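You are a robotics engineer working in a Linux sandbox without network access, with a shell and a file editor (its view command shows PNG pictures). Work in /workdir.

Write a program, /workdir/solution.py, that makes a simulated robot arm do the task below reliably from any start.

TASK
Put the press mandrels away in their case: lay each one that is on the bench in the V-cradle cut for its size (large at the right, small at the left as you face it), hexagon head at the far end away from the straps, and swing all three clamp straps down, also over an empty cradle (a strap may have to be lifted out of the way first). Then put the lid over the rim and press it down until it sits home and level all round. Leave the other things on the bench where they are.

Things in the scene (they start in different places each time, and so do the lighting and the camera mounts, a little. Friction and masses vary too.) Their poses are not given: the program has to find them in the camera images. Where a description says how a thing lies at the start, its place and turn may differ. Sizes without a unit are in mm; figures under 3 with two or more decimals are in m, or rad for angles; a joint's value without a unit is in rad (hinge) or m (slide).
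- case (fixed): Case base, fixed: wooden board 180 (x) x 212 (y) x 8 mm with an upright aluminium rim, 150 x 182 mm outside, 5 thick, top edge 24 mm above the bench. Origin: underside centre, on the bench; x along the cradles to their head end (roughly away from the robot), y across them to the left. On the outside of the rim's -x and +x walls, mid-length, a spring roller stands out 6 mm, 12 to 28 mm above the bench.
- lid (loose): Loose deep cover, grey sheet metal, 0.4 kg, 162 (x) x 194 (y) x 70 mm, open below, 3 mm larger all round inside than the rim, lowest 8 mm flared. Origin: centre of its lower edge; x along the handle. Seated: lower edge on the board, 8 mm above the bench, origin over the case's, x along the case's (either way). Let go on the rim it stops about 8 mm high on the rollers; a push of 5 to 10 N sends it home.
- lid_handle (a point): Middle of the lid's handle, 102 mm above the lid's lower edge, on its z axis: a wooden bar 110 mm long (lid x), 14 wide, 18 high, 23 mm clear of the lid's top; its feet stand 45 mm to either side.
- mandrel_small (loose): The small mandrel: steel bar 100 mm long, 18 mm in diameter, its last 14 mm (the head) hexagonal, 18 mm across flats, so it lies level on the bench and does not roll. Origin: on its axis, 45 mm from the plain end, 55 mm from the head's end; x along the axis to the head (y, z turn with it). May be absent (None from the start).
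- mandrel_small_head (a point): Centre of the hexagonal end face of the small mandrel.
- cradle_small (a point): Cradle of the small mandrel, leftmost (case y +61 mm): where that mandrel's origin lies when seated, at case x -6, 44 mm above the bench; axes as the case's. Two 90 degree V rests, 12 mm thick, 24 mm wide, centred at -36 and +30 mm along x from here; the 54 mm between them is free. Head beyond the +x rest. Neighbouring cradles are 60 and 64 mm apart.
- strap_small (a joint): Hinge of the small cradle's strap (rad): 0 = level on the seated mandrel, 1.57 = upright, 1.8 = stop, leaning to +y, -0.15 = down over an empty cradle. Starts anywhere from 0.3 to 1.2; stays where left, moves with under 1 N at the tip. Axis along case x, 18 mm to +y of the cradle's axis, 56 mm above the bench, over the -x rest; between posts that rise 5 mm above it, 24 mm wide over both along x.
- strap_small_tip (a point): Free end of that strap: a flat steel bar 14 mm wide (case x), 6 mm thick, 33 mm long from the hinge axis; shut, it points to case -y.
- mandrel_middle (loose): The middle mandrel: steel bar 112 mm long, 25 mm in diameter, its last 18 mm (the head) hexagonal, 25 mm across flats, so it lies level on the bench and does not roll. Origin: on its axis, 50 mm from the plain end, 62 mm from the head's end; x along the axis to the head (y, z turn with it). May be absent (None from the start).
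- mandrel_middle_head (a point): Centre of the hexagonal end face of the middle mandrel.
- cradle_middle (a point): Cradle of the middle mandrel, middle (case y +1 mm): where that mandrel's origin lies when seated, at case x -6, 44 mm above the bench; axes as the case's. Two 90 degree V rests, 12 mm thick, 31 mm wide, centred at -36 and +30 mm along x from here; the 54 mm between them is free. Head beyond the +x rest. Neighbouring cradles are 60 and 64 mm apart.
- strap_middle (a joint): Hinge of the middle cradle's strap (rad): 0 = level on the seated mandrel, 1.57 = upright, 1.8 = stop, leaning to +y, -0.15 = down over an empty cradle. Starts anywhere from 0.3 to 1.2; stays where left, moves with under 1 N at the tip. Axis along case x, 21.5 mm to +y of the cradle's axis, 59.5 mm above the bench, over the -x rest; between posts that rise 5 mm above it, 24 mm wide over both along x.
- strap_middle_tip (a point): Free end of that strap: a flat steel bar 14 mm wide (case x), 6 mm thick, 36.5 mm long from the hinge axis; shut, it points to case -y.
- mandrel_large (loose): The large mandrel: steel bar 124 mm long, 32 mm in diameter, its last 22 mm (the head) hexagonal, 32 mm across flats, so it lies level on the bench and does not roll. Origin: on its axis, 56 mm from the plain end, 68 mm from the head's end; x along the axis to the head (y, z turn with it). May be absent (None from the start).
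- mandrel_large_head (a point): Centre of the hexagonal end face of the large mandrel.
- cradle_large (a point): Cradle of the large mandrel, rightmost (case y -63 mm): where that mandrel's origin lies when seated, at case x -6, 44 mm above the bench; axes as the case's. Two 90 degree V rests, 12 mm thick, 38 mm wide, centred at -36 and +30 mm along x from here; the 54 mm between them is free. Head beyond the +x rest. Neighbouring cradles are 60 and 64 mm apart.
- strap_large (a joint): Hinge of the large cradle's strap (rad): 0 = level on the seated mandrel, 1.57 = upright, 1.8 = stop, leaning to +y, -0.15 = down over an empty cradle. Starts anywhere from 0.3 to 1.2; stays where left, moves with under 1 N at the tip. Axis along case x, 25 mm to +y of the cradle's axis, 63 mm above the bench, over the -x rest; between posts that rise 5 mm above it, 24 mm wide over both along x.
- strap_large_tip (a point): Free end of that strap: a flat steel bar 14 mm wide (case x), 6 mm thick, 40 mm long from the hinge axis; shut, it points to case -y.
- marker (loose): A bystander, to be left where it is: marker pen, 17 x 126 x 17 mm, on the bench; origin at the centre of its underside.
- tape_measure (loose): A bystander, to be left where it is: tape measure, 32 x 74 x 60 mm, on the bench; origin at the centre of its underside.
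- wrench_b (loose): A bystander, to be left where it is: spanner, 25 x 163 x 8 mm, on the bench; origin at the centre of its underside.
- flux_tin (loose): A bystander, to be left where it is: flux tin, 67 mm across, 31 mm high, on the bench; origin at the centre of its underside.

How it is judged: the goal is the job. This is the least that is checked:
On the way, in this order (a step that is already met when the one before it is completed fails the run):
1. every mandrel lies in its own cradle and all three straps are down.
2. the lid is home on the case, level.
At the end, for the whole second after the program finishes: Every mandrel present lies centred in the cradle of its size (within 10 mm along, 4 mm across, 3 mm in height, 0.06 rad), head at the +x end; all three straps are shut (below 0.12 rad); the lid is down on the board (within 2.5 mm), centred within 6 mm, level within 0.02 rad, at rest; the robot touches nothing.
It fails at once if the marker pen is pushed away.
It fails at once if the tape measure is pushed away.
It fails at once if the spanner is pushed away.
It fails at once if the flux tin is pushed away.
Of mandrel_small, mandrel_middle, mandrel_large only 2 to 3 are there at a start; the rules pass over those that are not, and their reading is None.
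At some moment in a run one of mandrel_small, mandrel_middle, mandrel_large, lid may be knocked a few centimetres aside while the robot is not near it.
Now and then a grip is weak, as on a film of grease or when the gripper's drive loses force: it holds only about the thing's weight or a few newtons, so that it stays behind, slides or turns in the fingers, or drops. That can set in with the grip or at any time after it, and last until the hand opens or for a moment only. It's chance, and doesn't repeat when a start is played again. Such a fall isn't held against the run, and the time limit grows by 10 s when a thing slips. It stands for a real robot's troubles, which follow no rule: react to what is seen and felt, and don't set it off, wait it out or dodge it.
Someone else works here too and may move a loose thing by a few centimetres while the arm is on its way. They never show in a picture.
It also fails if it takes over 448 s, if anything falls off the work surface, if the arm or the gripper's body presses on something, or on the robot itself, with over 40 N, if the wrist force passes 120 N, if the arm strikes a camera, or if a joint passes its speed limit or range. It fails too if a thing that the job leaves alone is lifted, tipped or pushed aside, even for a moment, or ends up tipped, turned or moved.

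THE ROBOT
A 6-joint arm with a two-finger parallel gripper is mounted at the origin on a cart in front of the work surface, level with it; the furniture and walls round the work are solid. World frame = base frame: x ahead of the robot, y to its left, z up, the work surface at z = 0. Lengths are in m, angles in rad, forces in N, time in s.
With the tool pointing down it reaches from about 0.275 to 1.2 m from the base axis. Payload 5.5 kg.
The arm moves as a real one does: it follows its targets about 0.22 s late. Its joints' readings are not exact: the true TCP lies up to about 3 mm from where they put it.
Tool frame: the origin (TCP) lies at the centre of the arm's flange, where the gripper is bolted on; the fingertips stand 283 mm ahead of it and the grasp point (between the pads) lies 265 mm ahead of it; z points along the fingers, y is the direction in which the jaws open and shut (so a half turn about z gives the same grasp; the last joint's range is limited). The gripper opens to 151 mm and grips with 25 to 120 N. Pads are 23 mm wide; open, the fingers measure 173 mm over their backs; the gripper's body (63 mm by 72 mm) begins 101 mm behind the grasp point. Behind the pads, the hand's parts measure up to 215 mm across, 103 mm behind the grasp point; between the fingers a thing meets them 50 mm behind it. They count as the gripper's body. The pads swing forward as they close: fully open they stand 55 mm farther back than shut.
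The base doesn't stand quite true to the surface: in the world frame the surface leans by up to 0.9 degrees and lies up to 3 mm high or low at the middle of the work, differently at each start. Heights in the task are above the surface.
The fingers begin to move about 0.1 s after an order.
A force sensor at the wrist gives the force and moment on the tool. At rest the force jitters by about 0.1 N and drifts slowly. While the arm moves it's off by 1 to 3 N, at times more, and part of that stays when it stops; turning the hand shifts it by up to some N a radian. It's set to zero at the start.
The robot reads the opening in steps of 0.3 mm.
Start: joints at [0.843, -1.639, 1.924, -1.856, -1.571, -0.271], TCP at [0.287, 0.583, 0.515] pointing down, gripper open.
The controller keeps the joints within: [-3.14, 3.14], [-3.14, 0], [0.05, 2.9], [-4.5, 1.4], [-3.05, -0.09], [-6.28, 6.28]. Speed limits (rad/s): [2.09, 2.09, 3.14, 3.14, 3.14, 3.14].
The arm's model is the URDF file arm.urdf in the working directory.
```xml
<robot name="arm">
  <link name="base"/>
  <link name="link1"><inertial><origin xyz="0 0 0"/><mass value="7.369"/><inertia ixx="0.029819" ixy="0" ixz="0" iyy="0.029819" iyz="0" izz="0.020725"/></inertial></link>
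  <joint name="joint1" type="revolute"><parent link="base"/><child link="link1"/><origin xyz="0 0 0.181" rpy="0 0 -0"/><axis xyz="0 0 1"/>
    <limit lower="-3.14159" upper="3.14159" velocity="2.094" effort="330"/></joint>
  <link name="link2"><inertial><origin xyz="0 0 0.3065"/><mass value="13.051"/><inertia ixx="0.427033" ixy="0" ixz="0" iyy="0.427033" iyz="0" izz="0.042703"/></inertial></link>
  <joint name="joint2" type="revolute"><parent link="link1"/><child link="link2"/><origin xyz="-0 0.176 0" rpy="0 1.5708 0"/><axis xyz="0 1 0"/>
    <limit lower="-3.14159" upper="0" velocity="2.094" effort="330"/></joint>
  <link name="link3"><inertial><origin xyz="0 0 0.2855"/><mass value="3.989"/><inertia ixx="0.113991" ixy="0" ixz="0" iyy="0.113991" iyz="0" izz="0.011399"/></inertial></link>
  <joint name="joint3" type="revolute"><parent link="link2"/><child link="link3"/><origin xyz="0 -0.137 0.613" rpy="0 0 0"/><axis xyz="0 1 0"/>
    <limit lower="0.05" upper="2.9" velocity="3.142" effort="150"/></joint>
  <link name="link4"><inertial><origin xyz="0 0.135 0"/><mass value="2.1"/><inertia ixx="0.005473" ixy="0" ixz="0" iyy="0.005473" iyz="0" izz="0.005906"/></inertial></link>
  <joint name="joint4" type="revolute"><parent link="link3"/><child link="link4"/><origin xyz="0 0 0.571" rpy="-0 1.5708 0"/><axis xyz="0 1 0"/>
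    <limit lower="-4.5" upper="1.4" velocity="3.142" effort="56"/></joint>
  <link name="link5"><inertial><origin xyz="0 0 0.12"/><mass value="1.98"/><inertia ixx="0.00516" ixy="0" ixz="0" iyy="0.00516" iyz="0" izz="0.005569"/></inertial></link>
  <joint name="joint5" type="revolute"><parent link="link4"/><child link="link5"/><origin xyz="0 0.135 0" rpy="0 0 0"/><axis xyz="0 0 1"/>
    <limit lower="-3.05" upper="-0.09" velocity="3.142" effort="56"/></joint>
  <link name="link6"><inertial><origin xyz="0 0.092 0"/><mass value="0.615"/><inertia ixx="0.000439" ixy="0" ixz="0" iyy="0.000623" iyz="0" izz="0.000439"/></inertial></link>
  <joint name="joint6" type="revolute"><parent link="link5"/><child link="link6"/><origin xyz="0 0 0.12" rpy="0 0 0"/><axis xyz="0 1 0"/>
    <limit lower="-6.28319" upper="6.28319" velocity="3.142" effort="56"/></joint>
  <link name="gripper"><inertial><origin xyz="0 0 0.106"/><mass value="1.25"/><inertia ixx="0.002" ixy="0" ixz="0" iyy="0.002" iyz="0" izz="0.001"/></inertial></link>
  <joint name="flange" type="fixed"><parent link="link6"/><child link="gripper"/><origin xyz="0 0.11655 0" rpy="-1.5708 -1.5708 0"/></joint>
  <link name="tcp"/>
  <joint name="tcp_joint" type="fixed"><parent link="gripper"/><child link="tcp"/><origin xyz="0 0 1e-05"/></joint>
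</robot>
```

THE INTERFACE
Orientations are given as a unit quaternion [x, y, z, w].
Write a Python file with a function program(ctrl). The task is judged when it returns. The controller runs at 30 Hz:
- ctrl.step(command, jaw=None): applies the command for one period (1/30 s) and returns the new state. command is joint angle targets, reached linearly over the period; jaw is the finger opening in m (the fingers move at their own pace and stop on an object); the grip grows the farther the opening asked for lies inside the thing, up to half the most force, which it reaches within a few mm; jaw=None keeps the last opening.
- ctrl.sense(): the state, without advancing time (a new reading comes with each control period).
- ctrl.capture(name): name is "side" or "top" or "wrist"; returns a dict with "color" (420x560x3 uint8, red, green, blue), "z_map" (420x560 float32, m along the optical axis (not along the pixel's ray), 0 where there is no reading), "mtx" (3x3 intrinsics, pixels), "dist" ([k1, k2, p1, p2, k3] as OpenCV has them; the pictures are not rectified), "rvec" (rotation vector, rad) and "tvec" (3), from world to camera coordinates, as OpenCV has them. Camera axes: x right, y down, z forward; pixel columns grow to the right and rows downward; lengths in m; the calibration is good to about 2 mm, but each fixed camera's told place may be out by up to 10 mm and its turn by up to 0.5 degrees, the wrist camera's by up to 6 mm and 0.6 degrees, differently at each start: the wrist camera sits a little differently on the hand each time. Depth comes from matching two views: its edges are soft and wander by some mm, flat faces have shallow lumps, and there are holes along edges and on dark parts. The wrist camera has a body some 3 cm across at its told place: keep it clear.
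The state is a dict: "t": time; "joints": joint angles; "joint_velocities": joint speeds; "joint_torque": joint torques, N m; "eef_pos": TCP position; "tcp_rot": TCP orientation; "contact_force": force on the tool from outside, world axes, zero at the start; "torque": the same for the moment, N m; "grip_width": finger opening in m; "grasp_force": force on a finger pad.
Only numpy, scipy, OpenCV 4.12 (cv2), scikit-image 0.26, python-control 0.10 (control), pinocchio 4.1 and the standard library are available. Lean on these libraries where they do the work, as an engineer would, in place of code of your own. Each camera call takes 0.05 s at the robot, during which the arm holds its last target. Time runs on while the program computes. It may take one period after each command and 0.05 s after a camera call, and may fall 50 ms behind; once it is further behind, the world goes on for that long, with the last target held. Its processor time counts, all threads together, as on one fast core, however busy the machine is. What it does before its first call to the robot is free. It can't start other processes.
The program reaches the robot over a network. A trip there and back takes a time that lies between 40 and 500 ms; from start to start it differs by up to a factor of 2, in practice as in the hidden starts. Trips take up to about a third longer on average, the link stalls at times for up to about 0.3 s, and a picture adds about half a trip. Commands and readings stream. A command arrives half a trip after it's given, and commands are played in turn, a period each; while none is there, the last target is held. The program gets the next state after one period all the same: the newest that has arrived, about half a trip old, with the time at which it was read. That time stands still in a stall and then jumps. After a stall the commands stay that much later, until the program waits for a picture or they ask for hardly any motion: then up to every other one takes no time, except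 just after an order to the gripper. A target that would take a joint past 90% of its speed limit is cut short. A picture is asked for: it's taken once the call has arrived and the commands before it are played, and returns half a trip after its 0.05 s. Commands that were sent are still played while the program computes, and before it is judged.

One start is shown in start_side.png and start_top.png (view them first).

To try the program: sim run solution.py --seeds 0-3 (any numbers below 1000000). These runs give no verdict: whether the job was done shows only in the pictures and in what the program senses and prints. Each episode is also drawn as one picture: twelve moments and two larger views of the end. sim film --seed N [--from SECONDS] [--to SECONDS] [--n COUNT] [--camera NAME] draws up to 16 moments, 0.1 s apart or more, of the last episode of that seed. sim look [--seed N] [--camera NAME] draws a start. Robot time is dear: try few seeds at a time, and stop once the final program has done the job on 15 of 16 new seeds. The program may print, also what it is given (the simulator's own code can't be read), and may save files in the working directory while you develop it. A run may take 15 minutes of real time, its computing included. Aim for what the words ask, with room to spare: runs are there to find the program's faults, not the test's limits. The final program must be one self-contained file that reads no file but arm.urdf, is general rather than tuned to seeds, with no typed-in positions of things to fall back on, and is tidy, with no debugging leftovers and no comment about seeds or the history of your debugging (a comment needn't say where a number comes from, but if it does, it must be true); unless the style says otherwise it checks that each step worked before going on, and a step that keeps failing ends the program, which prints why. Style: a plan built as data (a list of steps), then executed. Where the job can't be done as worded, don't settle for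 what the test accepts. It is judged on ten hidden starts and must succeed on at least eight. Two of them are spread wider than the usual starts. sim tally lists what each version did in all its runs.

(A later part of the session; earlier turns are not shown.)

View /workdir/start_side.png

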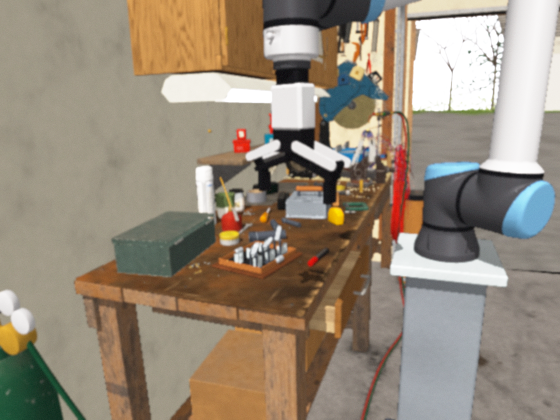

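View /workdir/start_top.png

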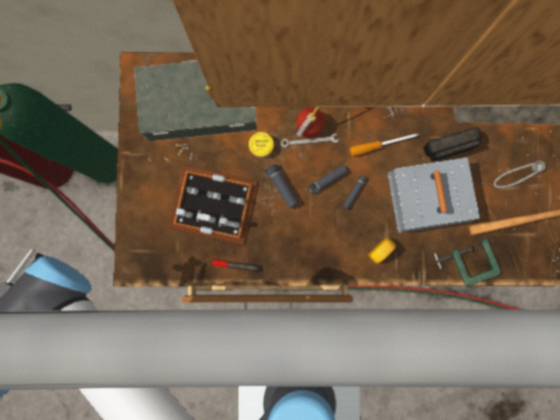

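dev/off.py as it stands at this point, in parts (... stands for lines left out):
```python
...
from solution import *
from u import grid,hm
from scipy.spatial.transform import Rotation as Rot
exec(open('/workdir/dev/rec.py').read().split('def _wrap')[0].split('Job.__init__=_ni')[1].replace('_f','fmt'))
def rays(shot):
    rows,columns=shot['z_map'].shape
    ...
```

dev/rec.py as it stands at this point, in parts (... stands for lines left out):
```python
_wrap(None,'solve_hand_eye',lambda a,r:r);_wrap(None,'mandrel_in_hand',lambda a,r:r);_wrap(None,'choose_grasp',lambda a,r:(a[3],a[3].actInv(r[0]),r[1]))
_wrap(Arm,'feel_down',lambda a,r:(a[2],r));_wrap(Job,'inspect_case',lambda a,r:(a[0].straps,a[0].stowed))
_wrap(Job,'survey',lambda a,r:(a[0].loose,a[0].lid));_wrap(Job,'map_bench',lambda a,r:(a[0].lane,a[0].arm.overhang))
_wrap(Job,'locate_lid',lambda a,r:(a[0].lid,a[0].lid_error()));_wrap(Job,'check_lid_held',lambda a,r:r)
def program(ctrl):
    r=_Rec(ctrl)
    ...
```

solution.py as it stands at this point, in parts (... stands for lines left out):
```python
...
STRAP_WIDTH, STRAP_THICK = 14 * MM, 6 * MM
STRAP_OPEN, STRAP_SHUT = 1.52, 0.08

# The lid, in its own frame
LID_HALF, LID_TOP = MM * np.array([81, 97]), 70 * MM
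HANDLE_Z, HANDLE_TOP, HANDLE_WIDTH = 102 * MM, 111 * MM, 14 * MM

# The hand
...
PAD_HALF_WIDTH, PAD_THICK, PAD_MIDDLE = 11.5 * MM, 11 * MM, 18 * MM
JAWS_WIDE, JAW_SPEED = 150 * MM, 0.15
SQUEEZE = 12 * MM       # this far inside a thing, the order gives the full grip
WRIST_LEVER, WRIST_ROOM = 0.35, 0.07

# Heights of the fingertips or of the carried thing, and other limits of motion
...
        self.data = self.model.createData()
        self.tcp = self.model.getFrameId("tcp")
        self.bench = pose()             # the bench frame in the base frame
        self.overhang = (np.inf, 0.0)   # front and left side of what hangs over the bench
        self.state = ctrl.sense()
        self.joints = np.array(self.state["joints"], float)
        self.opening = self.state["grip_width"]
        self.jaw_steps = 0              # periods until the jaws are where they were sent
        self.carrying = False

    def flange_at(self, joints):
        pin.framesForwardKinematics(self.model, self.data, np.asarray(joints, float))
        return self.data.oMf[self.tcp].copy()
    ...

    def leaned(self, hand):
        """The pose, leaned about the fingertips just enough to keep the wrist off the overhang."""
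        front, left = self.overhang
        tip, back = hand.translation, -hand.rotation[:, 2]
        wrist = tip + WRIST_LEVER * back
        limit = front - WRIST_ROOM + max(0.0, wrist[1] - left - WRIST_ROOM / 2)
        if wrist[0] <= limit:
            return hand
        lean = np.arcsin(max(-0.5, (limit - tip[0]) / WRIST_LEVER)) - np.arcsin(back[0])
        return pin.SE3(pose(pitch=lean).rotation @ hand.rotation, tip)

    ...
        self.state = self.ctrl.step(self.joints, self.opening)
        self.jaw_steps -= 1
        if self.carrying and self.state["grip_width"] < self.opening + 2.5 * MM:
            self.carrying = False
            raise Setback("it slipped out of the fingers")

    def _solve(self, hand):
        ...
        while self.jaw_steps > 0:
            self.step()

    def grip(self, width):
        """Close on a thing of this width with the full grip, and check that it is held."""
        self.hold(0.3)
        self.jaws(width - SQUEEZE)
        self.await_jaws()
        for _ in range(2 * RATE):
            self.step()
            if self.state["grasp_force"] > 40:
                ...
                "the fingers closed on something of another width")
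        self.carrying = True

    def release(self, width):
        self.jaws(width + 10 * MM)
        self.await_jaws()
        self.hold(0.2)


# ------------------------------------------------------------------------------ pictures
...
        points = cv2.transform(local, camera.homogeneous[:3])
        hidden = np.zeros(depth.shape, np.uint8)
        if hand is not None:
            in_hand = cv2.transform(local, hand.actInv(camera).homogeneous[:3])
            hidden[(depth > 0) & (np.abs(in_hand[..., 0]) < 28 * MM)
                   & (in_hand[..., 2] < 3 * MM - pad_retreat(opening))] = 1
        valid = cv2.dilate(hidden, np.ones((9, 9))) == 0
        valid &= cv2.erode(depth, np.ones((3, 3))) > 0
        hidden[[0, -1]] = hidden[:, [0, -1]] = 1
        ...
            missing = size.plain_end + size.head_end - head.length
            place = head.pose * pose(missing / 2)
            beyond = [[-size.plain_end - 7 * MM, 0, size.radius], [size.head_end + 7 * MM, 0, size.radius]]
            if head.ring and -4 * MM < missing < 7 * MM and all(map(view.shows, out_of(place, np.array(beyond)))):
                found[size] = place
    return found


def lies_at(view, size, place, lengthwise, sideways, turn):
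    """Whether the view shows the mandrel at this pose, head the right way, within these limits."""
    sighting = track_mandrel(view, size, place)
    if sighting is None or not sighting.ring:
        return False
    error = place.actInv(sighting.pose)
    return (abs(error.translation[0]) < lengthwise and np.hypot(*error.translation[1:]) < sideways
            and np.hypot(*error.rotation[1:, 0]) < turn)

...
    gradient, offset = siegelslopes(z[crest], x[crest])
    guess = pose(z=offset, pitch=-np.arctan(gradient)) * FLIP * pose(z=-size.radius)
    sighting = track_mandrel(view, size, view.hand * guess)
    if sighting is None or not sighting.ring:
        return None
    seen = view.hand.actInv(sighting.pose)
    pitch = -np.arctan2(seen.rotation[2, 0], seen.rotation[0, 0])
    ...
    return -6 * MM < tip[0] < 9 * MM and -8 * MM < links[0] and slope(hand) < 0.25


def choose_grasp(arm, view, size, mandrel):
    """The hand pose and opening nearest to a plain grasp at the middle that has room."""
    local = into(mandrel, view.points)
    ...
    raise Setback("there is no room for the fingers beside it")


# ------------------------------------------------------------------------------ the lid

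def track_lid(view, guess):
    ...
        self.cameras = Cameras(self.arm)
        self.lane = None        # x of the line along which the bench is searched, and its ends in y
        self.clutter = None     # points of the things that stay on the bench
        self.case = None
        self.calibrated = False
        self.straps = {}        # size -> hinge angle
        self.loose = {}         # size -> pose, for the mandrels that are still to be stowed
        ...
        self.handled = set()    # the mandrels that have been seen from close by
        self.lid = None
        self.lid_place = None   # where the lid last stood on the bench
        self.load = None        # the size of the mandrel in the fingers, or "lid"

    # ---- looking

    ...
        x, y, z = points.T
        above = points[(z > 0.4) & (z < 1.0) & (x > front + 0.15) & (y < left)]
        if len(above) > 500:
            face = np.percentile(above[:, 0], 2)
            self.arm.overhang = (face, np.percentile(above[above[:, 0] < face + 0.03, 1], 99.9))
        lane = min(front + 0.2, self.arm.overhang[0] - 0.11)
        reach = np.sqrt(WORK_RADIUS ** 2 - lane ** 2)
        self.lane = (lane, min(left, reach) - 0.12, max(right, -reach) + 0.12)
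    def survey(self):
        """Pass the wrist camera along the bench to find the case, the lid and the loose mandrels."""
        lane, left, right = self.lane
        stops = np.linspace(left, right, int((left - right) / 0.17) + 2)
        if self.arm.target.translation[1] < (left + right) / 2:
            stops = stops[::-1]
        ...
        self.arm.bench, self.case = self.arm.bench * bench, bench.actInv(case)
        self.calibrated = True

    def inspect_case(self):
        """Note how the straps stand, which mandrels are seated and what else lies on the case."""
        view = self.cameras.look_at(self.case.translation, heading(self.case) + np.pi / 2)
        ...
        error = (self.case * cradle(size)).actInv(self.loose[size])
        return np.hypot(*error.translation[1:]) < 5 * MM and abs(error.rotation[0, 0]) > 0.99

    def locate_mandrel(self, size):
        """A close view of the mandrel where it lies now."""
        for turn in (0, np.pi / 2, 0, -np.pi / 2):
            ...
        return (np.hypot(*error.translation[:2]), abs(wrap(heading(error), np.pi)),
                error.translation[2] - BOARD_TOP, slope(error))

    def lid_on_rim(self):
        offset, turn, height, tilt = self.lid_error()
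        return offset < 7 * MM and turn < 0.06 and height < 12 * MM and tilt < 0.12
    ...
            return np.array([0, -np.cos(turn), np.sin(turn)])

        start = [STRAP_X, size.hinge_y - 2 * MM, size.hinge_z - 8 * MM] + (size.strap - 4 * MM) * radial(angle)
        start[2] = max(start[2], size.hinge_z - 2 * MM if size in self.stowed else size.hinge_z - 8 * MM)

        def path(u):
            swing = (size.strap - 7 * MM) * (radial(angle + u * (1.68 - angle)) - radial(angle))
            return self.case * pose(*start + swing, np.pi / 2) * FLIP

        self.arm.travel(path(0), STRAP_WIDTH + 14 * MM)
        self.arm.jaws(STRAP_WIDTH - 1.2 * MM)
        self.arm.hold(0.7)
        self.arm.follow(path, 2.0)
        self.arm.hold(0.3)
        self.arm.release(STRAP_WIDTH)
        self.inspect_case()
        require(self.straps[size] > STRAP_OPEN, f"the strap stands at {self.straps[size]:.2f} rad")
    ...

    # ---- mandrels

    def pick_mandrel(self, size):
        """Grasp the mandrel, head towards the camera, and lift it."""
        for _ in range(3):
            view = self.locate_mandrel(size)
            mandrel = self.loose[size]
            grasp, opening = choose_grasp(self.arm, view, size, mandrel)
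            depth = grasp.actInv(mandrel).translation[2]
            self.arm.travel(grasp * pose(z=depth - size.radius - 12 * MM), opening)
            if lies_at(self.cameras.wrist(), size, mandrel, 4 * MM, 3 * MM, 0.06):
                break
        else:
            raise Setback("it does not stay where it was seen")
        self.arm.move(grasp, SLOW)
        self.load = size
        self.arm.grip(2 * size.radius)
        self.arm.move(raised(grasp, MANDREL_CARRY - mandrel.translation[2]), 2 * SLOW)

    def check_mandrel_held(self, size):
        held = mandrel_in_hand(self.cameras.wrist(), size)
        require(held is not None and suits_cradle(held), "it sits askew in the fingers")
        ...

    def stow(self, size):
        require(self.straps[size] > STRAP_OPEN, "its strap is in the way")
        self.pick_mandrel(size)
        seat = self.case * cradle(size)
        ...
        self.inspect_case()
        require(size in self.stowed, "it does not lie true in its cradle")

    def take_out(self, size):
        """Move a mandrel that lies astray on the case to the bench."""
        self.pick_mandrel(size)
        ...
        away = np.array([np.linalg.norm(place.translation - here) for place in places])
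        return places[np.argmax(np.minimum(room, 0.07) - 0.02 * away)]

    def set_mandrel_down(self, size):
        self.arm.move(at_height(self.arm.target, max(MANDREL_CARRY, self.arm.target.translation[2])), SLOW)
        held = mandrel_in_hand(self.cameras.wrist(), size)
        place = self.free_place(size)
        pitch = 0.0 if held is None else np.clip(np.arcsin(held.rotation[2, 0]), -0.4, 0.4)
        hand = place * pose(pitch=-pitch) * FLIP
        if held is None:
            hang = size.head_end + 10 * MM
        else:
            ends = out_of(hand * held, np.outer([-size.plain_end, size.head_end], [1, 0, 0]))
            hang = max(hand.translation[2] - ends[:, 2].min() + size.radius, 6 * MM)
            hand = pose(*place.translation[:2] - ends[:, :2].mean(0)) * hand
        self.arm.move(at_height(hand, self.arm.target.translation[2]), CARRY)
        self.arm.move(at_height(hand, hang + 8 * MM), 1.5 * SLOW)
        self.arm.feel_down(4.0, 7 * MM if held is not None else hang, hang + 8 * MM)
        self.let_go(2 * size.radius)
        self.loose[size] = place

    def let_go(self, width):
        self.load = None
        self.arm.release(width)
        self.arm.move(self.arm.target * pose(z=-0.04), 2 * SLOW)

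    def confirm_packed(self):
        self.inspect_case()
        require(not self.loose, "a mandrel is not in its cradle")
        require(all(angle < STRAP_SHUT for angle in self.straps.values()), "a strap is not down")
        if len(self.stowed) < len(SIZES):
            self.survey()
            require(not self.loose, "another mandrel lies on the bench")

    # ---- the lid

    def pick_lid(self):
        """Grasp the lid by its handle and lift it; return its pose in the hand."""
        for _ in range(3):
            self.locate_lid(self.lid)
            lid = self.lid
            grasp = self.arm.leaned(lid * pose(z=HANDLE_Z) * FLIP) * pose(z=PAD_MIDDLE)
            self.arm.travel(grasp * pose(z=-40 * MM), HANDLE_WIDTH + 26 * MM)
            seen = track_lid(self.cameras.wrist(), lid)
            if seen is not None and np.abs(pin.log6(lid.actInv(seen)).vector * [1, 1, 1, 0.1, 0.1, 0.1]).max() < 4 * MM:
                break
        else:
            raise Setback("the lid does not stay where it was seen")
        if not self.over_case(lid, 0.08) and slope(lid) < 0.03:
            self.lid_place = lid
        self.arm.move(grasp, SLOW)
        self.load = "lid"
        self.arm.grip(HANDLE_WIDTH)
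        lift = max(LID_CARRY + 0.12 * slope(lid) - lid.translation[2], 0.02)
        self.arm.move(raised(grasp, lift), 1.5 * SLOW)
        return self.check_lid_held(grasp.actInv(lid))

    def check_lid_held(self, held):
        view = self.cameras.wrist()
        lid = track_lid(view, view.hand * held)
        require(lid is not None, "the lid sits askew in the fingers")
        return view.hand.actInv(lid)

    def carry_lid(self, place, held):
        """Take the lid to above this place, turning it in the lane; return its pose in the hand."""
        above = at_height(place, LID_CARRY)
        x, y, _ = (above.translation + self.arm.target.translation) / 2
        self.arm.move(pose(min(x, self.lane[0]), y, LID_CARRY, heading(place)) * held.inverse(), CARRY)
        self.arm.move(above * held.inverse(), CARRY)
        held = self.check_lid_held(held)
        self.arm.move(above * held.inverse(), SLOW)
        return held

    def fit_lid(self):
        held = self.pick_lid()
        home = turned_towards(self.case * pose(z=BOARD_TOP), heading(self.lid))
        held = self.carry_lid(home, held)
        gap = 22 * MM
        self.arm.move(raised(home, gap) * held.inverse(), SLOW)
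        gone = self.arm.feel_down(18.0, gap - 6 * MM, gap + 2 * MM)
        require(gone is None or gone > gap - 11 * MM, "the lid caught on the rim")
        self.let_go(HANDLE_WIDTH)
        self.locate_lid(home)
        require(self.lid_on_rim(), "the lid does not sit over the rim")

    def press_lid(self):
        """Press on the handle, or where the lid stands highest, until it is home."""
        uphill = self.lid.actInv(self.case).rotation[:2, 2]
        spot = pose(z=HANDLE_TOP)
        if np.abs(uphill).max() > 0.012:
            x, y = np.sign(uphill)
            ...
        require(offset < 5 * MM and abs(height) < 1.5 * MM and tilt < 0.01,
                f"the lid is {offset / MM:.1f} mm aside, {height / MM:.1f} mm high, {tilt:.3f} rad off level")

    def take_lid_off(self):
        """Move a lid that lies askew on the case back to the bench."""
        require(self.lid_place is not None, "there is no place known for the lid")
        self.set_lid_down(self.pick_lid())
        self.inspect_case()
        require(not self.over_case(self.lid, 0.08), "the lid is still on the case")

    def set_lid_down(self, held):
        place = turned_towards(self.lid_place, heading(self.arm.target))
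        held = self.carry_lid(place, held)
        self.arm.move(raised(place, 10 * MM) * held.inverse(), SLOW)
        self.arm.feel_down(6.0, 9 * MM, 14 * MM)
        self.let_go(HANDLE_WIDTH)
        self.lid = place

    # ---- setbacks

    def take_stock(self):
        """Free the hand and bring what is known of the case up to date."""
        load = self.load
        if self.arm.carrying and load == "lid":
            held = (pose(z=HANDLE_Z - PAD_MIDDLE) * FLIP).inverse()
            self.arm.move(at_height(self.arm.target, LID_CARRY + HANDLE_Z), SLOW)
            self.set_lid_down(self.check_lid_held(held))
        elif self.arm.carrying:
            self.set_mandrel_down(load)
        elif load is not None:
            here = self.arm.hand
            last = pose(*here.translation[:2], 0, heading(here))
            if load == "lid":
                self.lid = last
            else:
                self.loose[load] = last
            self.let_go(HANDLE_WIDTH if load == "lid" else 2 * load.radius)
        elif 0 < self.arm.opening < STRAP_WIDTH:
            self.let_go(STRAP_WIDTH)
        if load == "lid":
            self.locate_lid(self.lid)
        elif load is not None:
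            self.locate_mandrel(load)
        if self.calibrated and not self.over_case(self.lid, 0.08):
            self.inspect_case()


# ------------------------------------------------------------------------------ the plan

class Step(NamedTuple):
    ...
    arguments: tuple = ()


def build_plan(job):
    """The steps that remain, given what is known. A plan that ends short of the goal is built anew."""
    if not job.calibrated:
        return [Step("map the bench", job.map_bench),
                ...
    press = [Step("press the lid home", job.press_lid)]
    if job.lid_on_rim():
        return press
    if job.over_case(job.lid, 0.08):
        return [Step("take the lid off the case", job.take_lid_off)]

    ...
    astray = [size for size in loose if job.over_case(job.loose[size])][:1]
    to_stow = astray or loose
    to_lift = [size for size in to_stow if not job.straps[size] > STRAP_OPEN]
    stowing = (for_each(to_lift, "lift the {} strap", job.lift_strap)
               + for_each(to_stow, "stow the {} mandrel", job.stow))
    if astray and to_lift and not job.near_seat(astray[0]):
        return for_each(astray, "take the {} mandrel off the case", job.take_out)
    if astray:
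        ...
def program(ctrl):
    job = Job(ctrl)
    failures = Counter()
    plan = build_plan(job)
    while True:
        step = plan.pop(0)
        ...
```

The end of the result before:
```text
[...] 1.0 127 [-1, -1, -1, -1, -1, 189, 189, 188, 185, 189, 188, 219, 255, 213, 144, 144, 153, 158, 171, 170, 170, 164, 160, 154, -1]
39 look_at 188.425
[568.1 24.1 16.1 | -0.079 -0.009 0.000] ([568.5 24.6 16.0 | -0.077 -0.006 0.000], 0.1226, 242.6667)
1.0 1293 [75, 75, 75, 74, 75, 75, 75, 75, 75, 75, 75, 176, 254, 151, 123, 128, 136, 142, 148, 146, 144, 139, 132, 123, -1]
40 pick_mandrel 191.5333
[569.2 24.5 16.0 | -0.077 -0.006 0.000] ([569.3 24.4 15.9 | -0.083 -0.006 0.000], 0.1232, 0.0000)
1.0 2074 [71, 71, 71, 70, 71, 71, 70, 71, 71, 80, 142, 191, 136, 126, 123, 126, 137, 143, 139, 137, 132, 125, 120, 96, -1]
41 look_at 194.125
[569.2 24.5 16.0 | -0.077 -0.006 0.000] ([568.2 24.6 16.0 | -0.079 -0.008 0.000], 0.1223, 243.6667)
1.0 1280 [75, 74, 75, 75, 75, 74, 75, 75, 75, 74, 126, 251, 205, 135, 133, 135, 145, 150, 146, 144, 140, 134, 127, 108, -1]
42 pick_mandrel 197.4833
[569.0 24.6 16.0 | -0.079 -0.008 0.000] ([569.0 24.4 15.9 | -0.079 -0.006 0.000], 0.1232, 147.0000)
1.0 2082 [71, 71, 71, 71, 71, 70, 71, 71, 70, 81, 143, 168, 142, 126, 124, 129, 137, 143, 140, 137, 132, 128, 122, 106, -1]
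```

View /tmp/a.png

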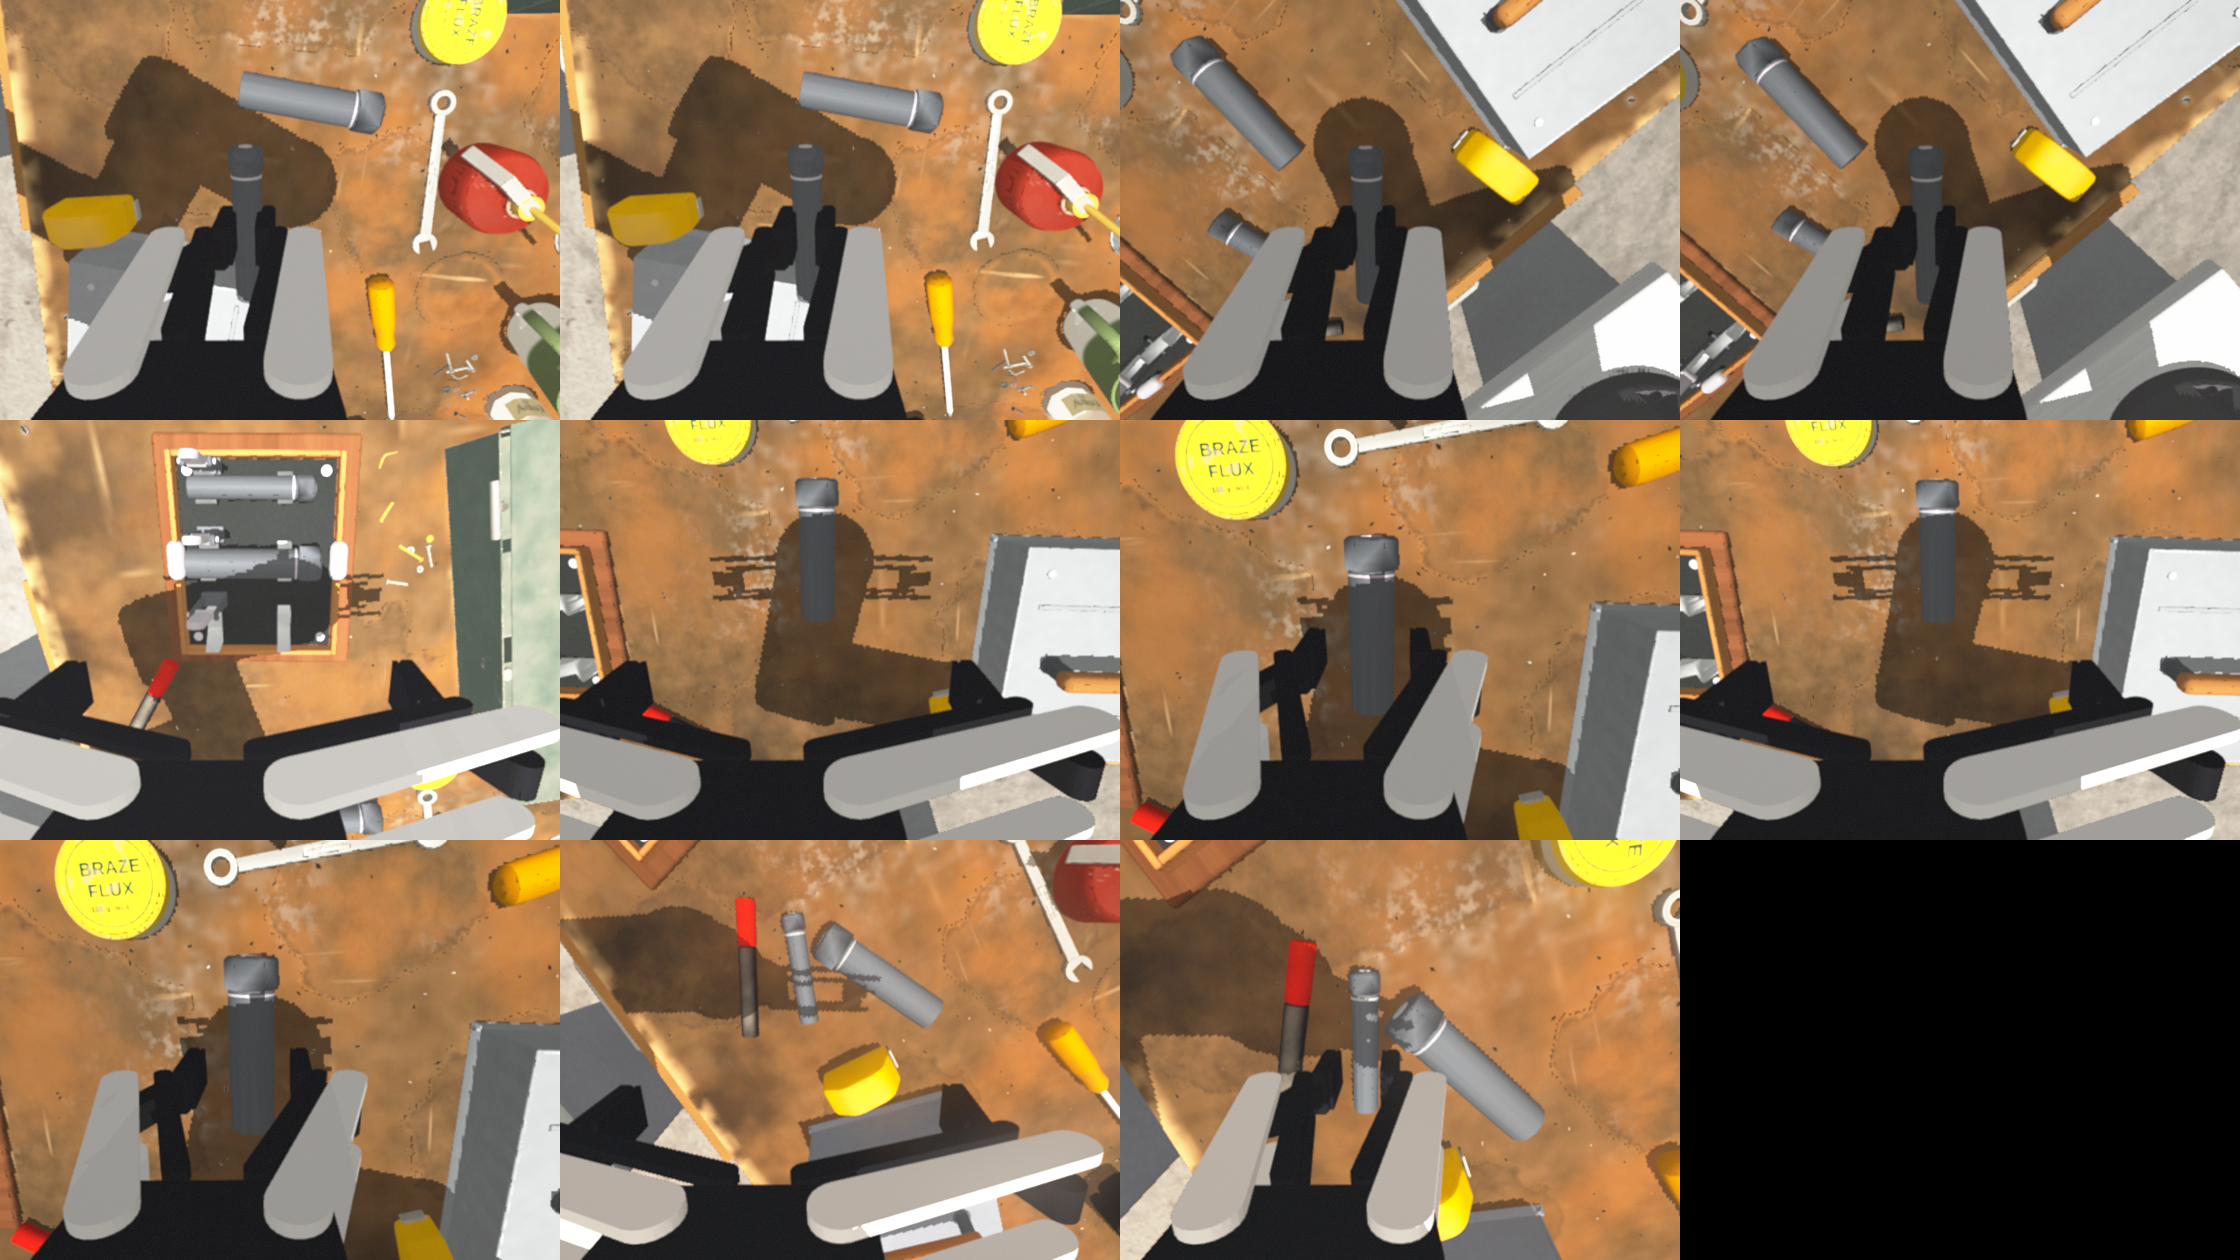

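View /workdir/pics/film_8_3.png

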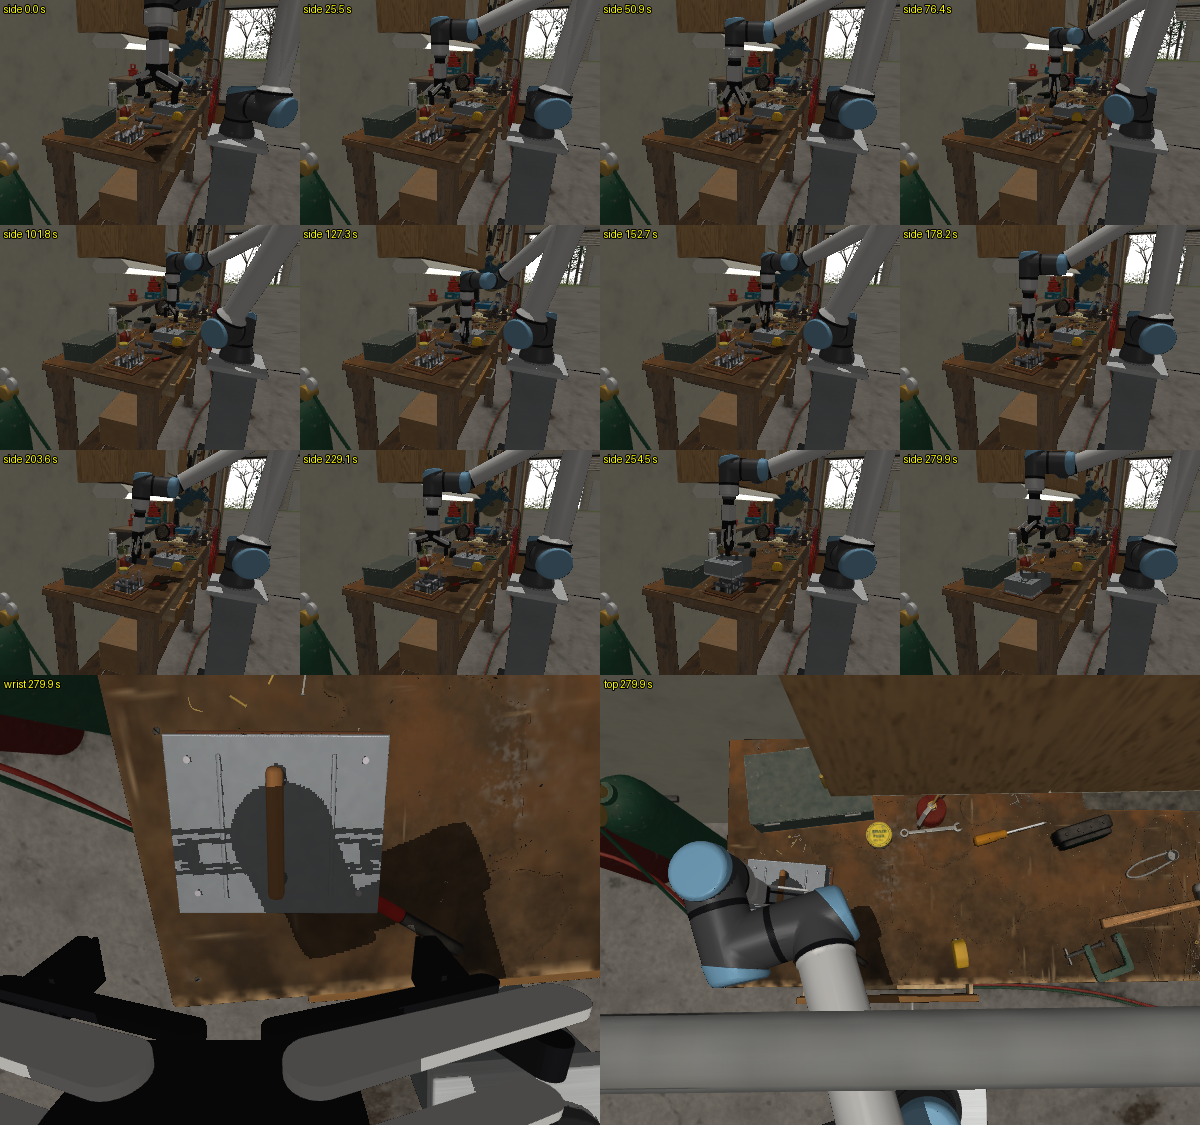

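```bash
cd /workdir; python3 - <<'E'
s=open('solution.py').read()
def rep(a,b):
    global s
    assert s.count(a)==1,a
    s=s.replace(a,b)
# overhang
rep("WRIST_LEVER, WRIST_ROOM = 0.35, 0.07","WRIST_START = 0.35      # from the fingertips to where the wrist begins\nWRIST_ROOM = 0.08       # kept between the hand's axis and furniture")
rep("self.overhang = (np.inf, 0.0)   # front and left side of what hangs over the bench","self.overhang = (np.inf, 0, 0)  # front, left side and underside of what hangs over the bench")
rep('''        front, left = self.overhang
        tip, back = hand.translation, -hand.rotation[:, 2]
        wrist = tip + WRIST_LEVER * back
''','''        front, left, underside = self.overhang
        tip, back = hand.translation, -hand.rotation[:, 2]
        lever = max(WRIST_START, underside - tip[2])
        wrist = tip + lever * back
''')
rep("(limit - tip[0]) / WRIST_LEVER)","(limit - tip[0]) / lever)")
rep('''            face = np.percentile(above[:, 0], 2)
            self.arm.overhang = (face, np.percentile(above[above[:, 0] < face + 0.03, 1], 99.9))
''','''            x = np.percentile(above[:, 0], 2)
            face = above[above[:, 0] < x + 0.03]
            fittings = 0.06     # allowance for what is fixed under it, out of the camera's sight
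            self.arm.overhang = (x, np.percentile(face[:, 1], 99.9), face[:, 2].min() - fittings)
''')
# hand mask
rep('''            in_hand = cv2.transform(local, hand.actInv(camera).homogeneous[:3])
            hidden[(depth > 0) & (np.abs(in_hand[..., 0]) < 28 * MM)
                   & (in_hand[..., 2] < 3 * MM - pad_retreat(opening))] = 1
''','''            x, _, z = cv2.split(cv2.transform(local, hand.actInv(camera).homogeneous[:3]))
            behind = -z - pad_retreat(opening)
            pads = (np.abs(x) < 17 * MM) & (behind > -3 * MM)
            links = (np.abs(x) < 30 * MM) & (behind > 50 * MM)
            hidden[(depth > 0) & (pads | links)] = 1
''')
# ring logic
rep('''            if head.ring and -4 * MM < missing < 7 * MM and all(map(view.shows, out_of(place, np.array(beyond)))):
                found[size] = place
''','''            beyond = out_of(place, np.array(beyond))
            on_bench = np.abs(into(view.bench, beyond)[:, 2] - 2 * size.radius).max() < 2.5 * MM
            if (head.ring or on_bench) and -4 * MM < missing < 7 * MM and all(map(view.shows, beyond)):
                found[size] = place
''')
rep('''    sighting = track_mandrel(view, size, place)
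    if sighting is None or not sighting.ring:
        return False
''','''    sighting = track_mandrel(view, size, place)
    turned = track_mandrel(view, size, place * pose(size.head_end - size.plain_end, yaw=np.pi))
    if sighting is None or (turned is not None and turned.ring > sighting.ring):
        return False
''')
rep('''    if sighting is None or not sighting.ring:
        return None
    seen''','''    if sighting is None:
        return None
    seen''')
rep("stops = np.linspace(left, right, int((left - right) / 0.17) + 2)","self.surveys += 1       # two passes in a row stop at different places\n        stops = np.linspace(left, right, int((left - right) / 0.145) + 2 + (self.surveys + 1) % 2)")
rep("        self.case = None\n","        self.surveys = 0\n        self.case = None\n")
s=s.replace("(1.68 - angle)","(1.72 - angle)")
rep('''        start[2] = max(start[2], size.hinge_z - 2 * MM if size in self.stowed else size.hinge_z - 8 * MM)
''','''        start[2] = max(start[2], size.hinge_z - 2 * MM)     # a mandrel may lie under it
''')
# grasp choice
a=s.index("def choose_grasp");b=s.index("# ------------------------------------------------------------------------------ the lid")
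s=s[:a]+'''class Grasp(NamedTuple):
    hand: pin.SE3
    opening: float
    width: float        # of the mandrel between the pads


def choose_grasp(arm, view, size, mandrel):
    """The grasp with room for the fingers that is nearest to a plain one at the middle.

    The last resort, for a mandrel that lies close along something, is to take it by its ends.
    """
    local = into(mandrel, view.points)
    own = np.hypot(*local[:, 1:].T) < 1.16 * size.radius + 2 * MM
    own &= (local[:, 0] > -size.plain_end - 4 * MM) & (local[:, 0] < size.head_end + 4 * MM)
    others = view.points[~own & (view.levelled[:, 2] > 5 * MM) & (np.abs(local).max(1) < 0.14)]
    floor = view.bench_at(*mandrel.translation[:2]).translation[2] + 2 * MM

    options = []
    for roll, (gap, margin), depth in product(
            (0, 0.2, -0.2, 0.45, -0.45), ((10, 6), (6, 5), (4, 3), (3, 1)), (12, 8, 5, 3)):    # rad, mm
        cost = 10 * abs(roll) + 8 / gap + 12 / margin + 16 / depth
        for offset in (4, -3, 8, -12, 16, -22, 26, -32, 36):
            off_middle = abs(offset - 4) / 4 + 6 * (not -4 < offset < 9)
            options.append((cost + off_middle, pose(offset * MM, roll=roll), 2 * size.radius, gap, margin, depth))
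        by_ends = pose((size.head_end - size.plain_end) / 2, roll=roll) * pose(yaw=np.pi / 2)
        options.append((cost + 15, by_ends, size.plain_end + size.head_end, gap, margin, depth))

    for _, place, width, gap, margin, depth in sorted(options, key=lambda option: option[0]):
        opening = width + 2 * gap * MM
        hand = arm.leaned(mandrel * place * FLIP) * pose(z=depth * MM + pad_retreat(width))
        sunk = floor - min(lowest_tip(hand, opening), lowest_tip(hand, width))
        if sunk > min(4, depth - 2) * MM:
            continue
        hand = hand * pose(z=-max(sunk, 0))
        if not any(in_the_way(hand, jaws, others, margin * MM) for jaws in (opening, width)):
            return Grasp(hand, opening, width)
    raise Setback("there is no room for the fingers beside it")


'''+s[b:]
rep('''        """Grasp the mandrel, head towards the camera, and lift it."""''','''        """Grasp the mandrel, head towards the camera if there is room, and lift it."""''')
rep('''            grasp, opening = choose_grasp(self.arm, view, size, mandrel)
            depth = grasp.actInv(mandrel).translation[2]
            self.arm.travel(grasp * pose(z=depth - size.radius - 12 * MM), opening)
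''','''            grasp, opening, width = choose_grasp(self.arm, view, size, mandrel)
            reach = -grasp.actInv(mandrel).translation[2] - pad_retreat(opening)
            self.arm.travel(grasp * pose(z=-reach - size.radius - 12 * MM), opening)
''')
rep('''        self.load = size
        self.arm.grip(2 * size.radius)
        self.arm.move(raised(grasp, MANDREL_CARRY - mandrel.translation[2]), 2 * SLOW)
''','''        self.load, self.held = size, grasp.actInv(mandrel)
        self.arm.grip(width)
        self.arm.move(raised(grasp, MANDREL_CARRY - mandrel.translation[2]), 2 * SLOW)
''')
a=s.index("    def check_mandrel_held");b=s.index("    def take_out")
s=s[:a]+'''    def held_by_ends(self):
        return abs(self.held.rotation[1, 0]) > 0.7

    def check_mandrel_held(self, size):
        require(not self.held_by_ends(), "it needs another grasp")
        held = mandrel_in_hand(self.cameras.wrist(), size)
        require(held is not None and suits_cradle(held), "it sits askew in the fingers")
        self.held = held

    def stow(self, size):
        require(self.straps[size] > STRAP_OPEN, "its strap is in the way")
        self.pick_mandrel(size)
        seat = self.case * cradle(size)
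        self.check_mandrel_held(size)
        self.bring(at_height(seat, MANDREL_CARRY), CARRY)
        self.check_mandrel_held(size)
        self.bring(at_height(seat, MANDREL_CARRY), SLOW)
        gap = 7 * MM
        self.bring(raised(seat, gap), 1.5 * SLOW)
        gone = self.arm.feel_down(4.0, gap - MM, gap + 2 * MM)
        require(gone is None or gone > gap - 4 * MM, "it met something above its seat")
        self.let_go(seat)
        self.inspect_case()
        require(size in self.stowed, "it does not lie true in its cradle")

'''+s[b:]
a=s.index("    def set_mandrel_down");b=s.index("    def confirm_packed")
s=s[:a]+'''    def set_mandrel_down(self, size):
        """Lay the held mandrel on a free part of the bench, however it hangs in the fingers."""
        self.arm.rise()
        seen = self.held if self.held_by_ends() else mandrel_in_hand(self.cameras.wrist(), size)
        self.held = seen or self.held
        place = self.free_place(size)
        level = (place * self.held.inverse()).rotation
        tilt = pin.log3(tipped_to(-level[:, 2]))
        excess = max(0.0, 1 - 0.4 / (np.linalg.norm(tilt) + 1e-9))     # the hand tilts by 0.4 rad at most
        lying = pin.SE3(pin.exp3(-excess * tilt) @ place.rotation, place.translation)
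        hang = size.head_end * (abs(lying.rotation[2, 0]) if seen else 1)
        lowest = max(size.radius, -lowest_tip(at_height(lying, 0) * self.held.inverse(), self.arm.width + 10 * MM))
        gap = 8 * MM
        self.bring(at_height(lying, (self.arm.target * self.held).translation[2]), CARRY)
        self.bring(at_height(lying, lowest + hang + gap), 1.5 * SLOW)
        self.arm.feel_down(4.0, hang + gap - MM, hang + gap + 2 * MM)
        self.let_go(place)

    def bring(self, place, speed):
        """Move the held thing to this pose."""
        self.arm.move(place * self.held.inverse(), speed)

    def let_go(self, place):
        """Open the fingers, withdraw them and note about where the thing is left."""
        if self.load == LID:
            self.lid = place
        else:
            self.loose[self.load] = place
        self.load = None
        self.arm.release()
        self.arm.move(self.arm.target * pose(z=-0.04), 2 * SLOW)

'''+s[b:]
rep('''    def grip(self, width):
        """Close on a thing of this width with the full grip, and check that it is held."""
        self.hold(0.3)
        self.jaws(width - SQUEEZE)
        self.await_jaws()
''','''    def pinch(self, width, squeeze):
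        self.hold(0.3)
        self.width = width
        self.jaws(width - squeeze)
        self.await_jaws()

    def grip(self, width):
        """Close on a thing of this width with the full grip, and check that it is held."""
        self.pinch(width, SQUEEZE)
''')
rep('''    def release(self, width):
        self.jaws(width + 10 * MM)
        self.await_jaws()
        self.hold(0.2)
''','''    def release(self):
        if self.width is not None:
            self.jaws(self.width + 10 * MM)
            self.await_jaws()
            self.hold(0.2)
            self.width = None
''')
rep('''        self.carrying = False

    def flange_at''','''        self.width = None               # of what the jaws were closed on
        self.carrying = False

    def flange_at''')
rep('''        self.arm.jaws(STRAP_WIDTH - 1.2 * MM)
        self.arm.hold(0.7)
''','''        self.arm.pinch(STRAP_WIDTH, 1.2 * MM)
        self.arm.hold(0.3)
''')
rep("self.arm.release(STRAP_WIDTH)","self.arm.release()")
rep('''        self.load = None        # the size of the mandrel in the fingers, or "lid"
''','''        self.load = None        # the size of the mandrel in the fingers, or LID
        self.held = None        # its pose in the hand
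''')
rep('''# The lid, in its own frame
''','''# The lid, in its own frame
LID = "lid"
''')
a=s.index("    def pick_lid");b=s.index("    def press_lid")
s=s[:a]+'''    def pick_lid(self):
        """Grasp the lid by its handle and lift it."""
        for _ in range(3):
            self.locate_lid(self.lid)
            lid = self.lid
            grasp = self.arm.leaned(lid * pose(z=HANDLE_Z) * FLIP) * pose(z=PAD_MIDDLE)
            self.arm.travel(grasp * pose(z=-40 * MM), HANDLE_WIDTH + 26 * MM)
            seen = track_lid(self.cameras.wrist(), lid)
            if seen and np.linalg.norm(seen.translation - lid.translation) < 4 * MM:
                break
        else:
            raise Setback("the lid does not stay where it was seen")
        if not self.lid_over_case() and slope(lid) < 0.03:
            self.lid_place = lid
        self.arm.move(grasp, SLOW)
        self.load, self.held = LID, grasp.actInv(lid)
        self.arm.grip(HANDLE_WIDTH)
        self.lift_lid()

    def lift_lid(self):
        lid = self.arm.target * self.held
        rise = LID_CARRY + np.hypot(*LID_HALF) * slope(lid) - lid.translation[2]
        self.bring(raised(lid, max(rise, 0.0)), 1.5 * SLOW)
        self.check_lid_held()

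    def check_lid_held(self):
        view = self.cameras.wrist()
        lid = track_lid(view, view.hand * self.held)
        require(lid is not None, "the lid sits askew in the fingers")
        self.held = view.hand.actInv(lid)

    def carry_lid(self, place):
        """Take the lid to above this place, turning it in the first half of the way."""
        above = at_height(place, LID_CARRY)
        x, y, _ = (above.translation + self.arm.target.translation) / 2
        self.bring(pose(min(x, self.lane[0]), y, LID_CARRY, heading(place)), CARRY)
        self.bring(above, CARRY)
        self.check_lid_held()
        self.bring(above, SLOW)

    def fit_lid(self):
        self.pick_lid()
        home = turned_towards(self.case * pose(z=BOARD_TOP), heading(self.lid))
        self.carry_lid(home)
        gap = 22 * MM
        self.bring(raised(home, gap), SLOW)
        gone = self.arm.feel_down(18.0, gap - 6 * MM, gap + 2 * MM)
        require(gone is None or gone > gap - 11 * MM, "the lid caught on the rim")
        self.let_go(home)
        self.locate_lid(home)
        require(self.lid_on_rim(), "the lid does not sit over the rim")

'''+s[b:]
a=s.index("    def take_lid_off");b=s.index("# ------------------------------------------------------------------------------ the plan")
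s=s[:a]+'''    def take_lid_off(self):
        """Move a lid that lies askew on the case back to the bench."""
        require(self.lid_place is not None, "there is no place known for the lid")
        self.pick_lid()
        self.set_lid_down()
        self.inspect_case()
        require(not self.lid_over_case(), "the lid is still on the case")

    def set_lid_down(self):
        place = turned_towards(self.lid_place, heading(self.arm.target))
        self.carry_lid(place)
        gap = 10 * MM
        self.bring(raised(place, gap), SLOW)
        self.arm.feel_down(6.0, gap - MM, gap + 4 * MM)
        self.let_go(place)

    # ---- setbacks

    def take_stock(self):
        """Free the hand, find what it held and bring what is known of the case up to date."""
        load = self.load
        if self.arm.carrying and load == LID:
            self.lift_lid()
            self.set_lid_down()
        elif self.arm.carrying:
            self.set_mandrel_down(load)
        elif load is not None:
            lost = self.arm.hand * self.held
            self.let_go(pose(*lost.translation[:2], 0, heading(lost)))
        self.arm.release()
        if load == LID:
            self.locate_lid(self.lid)
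        elif load is not None and not self.over_case(self.loose[load]):
            self.locate_mandrel(load)
        if self.calibrated and not self.lid_over_case():
            self.inspect_case()


'''+s[b:]
rep('''    def lid_on_rim(self):''','''    def lid_over_case(self):
        return self.over_case(self.lid, LID_HALF[0])

    def lid_on_rim(self):''')
rep("if job.over_case(job.lid, 0.08):","if job.lid_over_case():")
rep('''def build_plan(job):''','''def build_plan(job, failures):''')
s=s.replace("build_plan(job)\n","build_plan(job, failures)\n")
rep('''    stowing = (for_each(to_lift, "lift the {} strap", job.lift_strap)
               + for_each(to_stow, "stow the {} mandrel", job.stow))
''','''    stowing = for_each(to_stow, "stow the {} mandrel", job.stow)
    stowing.sort(key=lambda step: failures[step.name])      # another one may have been in its way
    stowing = for_each(to_lift, "lift the {} strap", job.lift_strap) + stowing
''')
open('solution.py','w').write(s)
s=open('dev/rec.py').read()
rep("_wrap(Job,'check_lid_held',lambda a,r:r)","_wrap(Job,'check_lid_held',lambda a,r:a[0].held)")
open('dev/rec.py','w').write(s)
E
cat > dev/replay.py <<'E'
import sys;sys.path.insert(0,'dev')
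from off import *
S={k.name:k for k in SIZES}
for f in sys.argv[1:]:
    sh,_=load(f);print(f)
    for i,s in enumerate(sh):
        if s[0]!='wrist' or s[4] is None: continue
        v=view(s);x=s[4]
        if x['load'] in S: print(i,'held',fmt(mandrel_in_hand(v,S[x['load']])))
        elif x['load']: pass
        elif 'survey' in s[1] or 'locate_mandrel' in s[1]: print(i,s[1][2],{k.name:np.round([*p.translation*1000,heading(p)],1).tolist() for k,p in find_mandrels(v).items()})
        elif 'inspect_case' in s[1]: print(i,'seated',[int(lies_at(v,k,pin.SE3(x['case'])*cradle(k),6*MM,2.5*MM,.04)) for k in SIZES],[k.name for k in find_mandrels(v)])
        elif 'pick_mandrel' in s[1]: print(i,'hover',{k:bool(lies_at(v,S[k],pin.SE3(p),4*MM,3*MM,.06)) for k,p in x['loose'].items()})
E
python3 dev/replay.py data/run_22579_89.pkl data/run_22347_116.pkl; python3 -c "
import pinocchio as pin;print(bool(pin.SE3.Identity()))"
```

```text
data/run_22579_89.pkl
2 survey {}
3 survey {'middle': [463.0, 121.8, 12.7, 0.2]}
4 survey {'small': [532.7, -50.3, 10.1, 1.7], 'middle': [463.8, 119.6, 13.0, 0.2], 'large': [566.5, 25.4, 17.7, -0.1]}
5 survey {'small': [532.9, -53.5, 9.6, 1.7], 'large': [567.2, 24.0, 17.7, -0.1]}
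6 survey {}
7 survey {'small': [381.5, -513.9, 6.0, -2.8]}
12 seated [0, 0, 0] []
13 seated [0, 0, 0] []
14 seated [0, 0, 0] []
15 seated [0, 0, 0] []
16 look_at {'small': [534.0, -52.4, 9.1, 1.7], 'large': [568.1, 24.1, 16.2, -0.1]}
17 hover {'middle': False, 'small': True, 'large': True}
18 held [-4.4 0.0 -6.2 | 0.000 0.007 3.142]
19 held [-3.9 0.0 -6.2 | 0.000 0.006 3.142]
20 look_at {'small': [448.3, -19.5, 9.3, 2.4], 'middle': [465.0, 119.3, 12.5, 0.2]}
21 look_at {'small': [440.3, -12.0, 9.3, -0.8]}
22 seated [0, 0, 0] []
23 look_at {'small': [441.9, -13.0, 9.1, -0.8], 'middle': [465.2, 119.0, 12.6, 0.2]}
24 hover {'middle': True, 'small': True, 'large': False}
25 held [-4.5 0.0 -6.2 | 0.000 0.003 3.142]
26 held [-4.0 0.0 -6.2 | 0.000 0.003 3.142]
27 look_at {'small': [440.2, -11.5, 9.2, -0.8], 'middle': [465.0, 119.1, 12.6, 0.2]}
28 seated [0, 0, 0] []
29 look_at {'small': [440.4, -11.8, 9.3, -0.8], 'middle': [465.7, 119.1, 12.6, 0.2]}
30 hover {'middle': True, 'small': True, 'large': False}
31 held [-3.7 0.0 -6.0 | 0.000 0.013 3.142]
32 held [-3.8 0.0 -6.1 | 0.000 0.012 3.142]
33 seated [1, 0, 0] ['small']
34 look_at {'middle': [465.0, 119.6, 12.4, 0.2]}
35 hover {'middle': True, 'large': False}
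36 held [-2.7 0.0 -10.1 | 0.000 0.003 3.142]
37 held [-2.7 0.0 -10.1 | 0.000 0.003 3.142]
38 seated [1, 1, 0] ['small', 'middle']
39 look_at {'large': [569.2, 24.5, 16.0, -0.1]}
40 hover {'large': True}
41 look_at {'large': [569.0, 24.6, 16.0, -0.1]}
42 hover {'large': True}
43 held [-3.7 0.0 -13.0 | 0.000 -0.078 3.142]
44 held [-3.6 0.0 -13.0 | 0.000 -0.077 3.142]
45 seated [1, 1, 1] ['small', 'middle', 'large']
46 seated [1, 1, 1] ['middle', 'large']
47 seated [1, 1, 1] ['large']
48 seated [1, 1, 1] []
49 seated [1, 1, 1] []
data/run_22347_116.pkl
2 survey {}
3 survey {}
4 survey {'small': [484.4, 1.9, 10.8, 1.1], 'large': [563.0, -71.9, 16.7, 2.1]}
5 survey {'large': [564.1, -72.6, 16.8, 2.1]}
6 survey {}
7 survey {'small': [377.9, -517.8, 12.0, -2.8]}
12 seated [0, 0, 0] []
13 seated [0, 0, 0] []
14 seated [0, 0, 0] []
15 look_at {'small': [476.2, 12.6, 8.3, 1.2], 'large': [542.1, -26.8, 15.8, 2.1]}
16 hover {'small': True, 'large': False}
17 held [4.3 0.0 -6.0 | 0.000 0.012 3.142]
18 held [4.3 0.0 -5.9 | 0.000 0.014 3.142]
19 seated [1, 0, 0] ['small']
20 look_at {'large': [545.3, -25.4, 15.8, 2.0]}
21 hover {'large': True}
22 held [-3.4 0.0 -12.7 | 0.000 0.004 3.142]
23 held [-3.4 0.0 -12.9 | 0.000 0.002 3.142]
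24 seated [1, 0, 1] ['small', 'large']
25 seated [1, 0, 1] ['large']
26 seated [1, 0, 1] ['large']
27 seated [1, 0, 1] []
28 seated [1, 0, 1] []
29 survey {}
30 survey {}
31 survey {}
32 survey {}
33 survey {}
34 survey {'small': [383.6, -515.6, 8.3, -2.8]}
True
```

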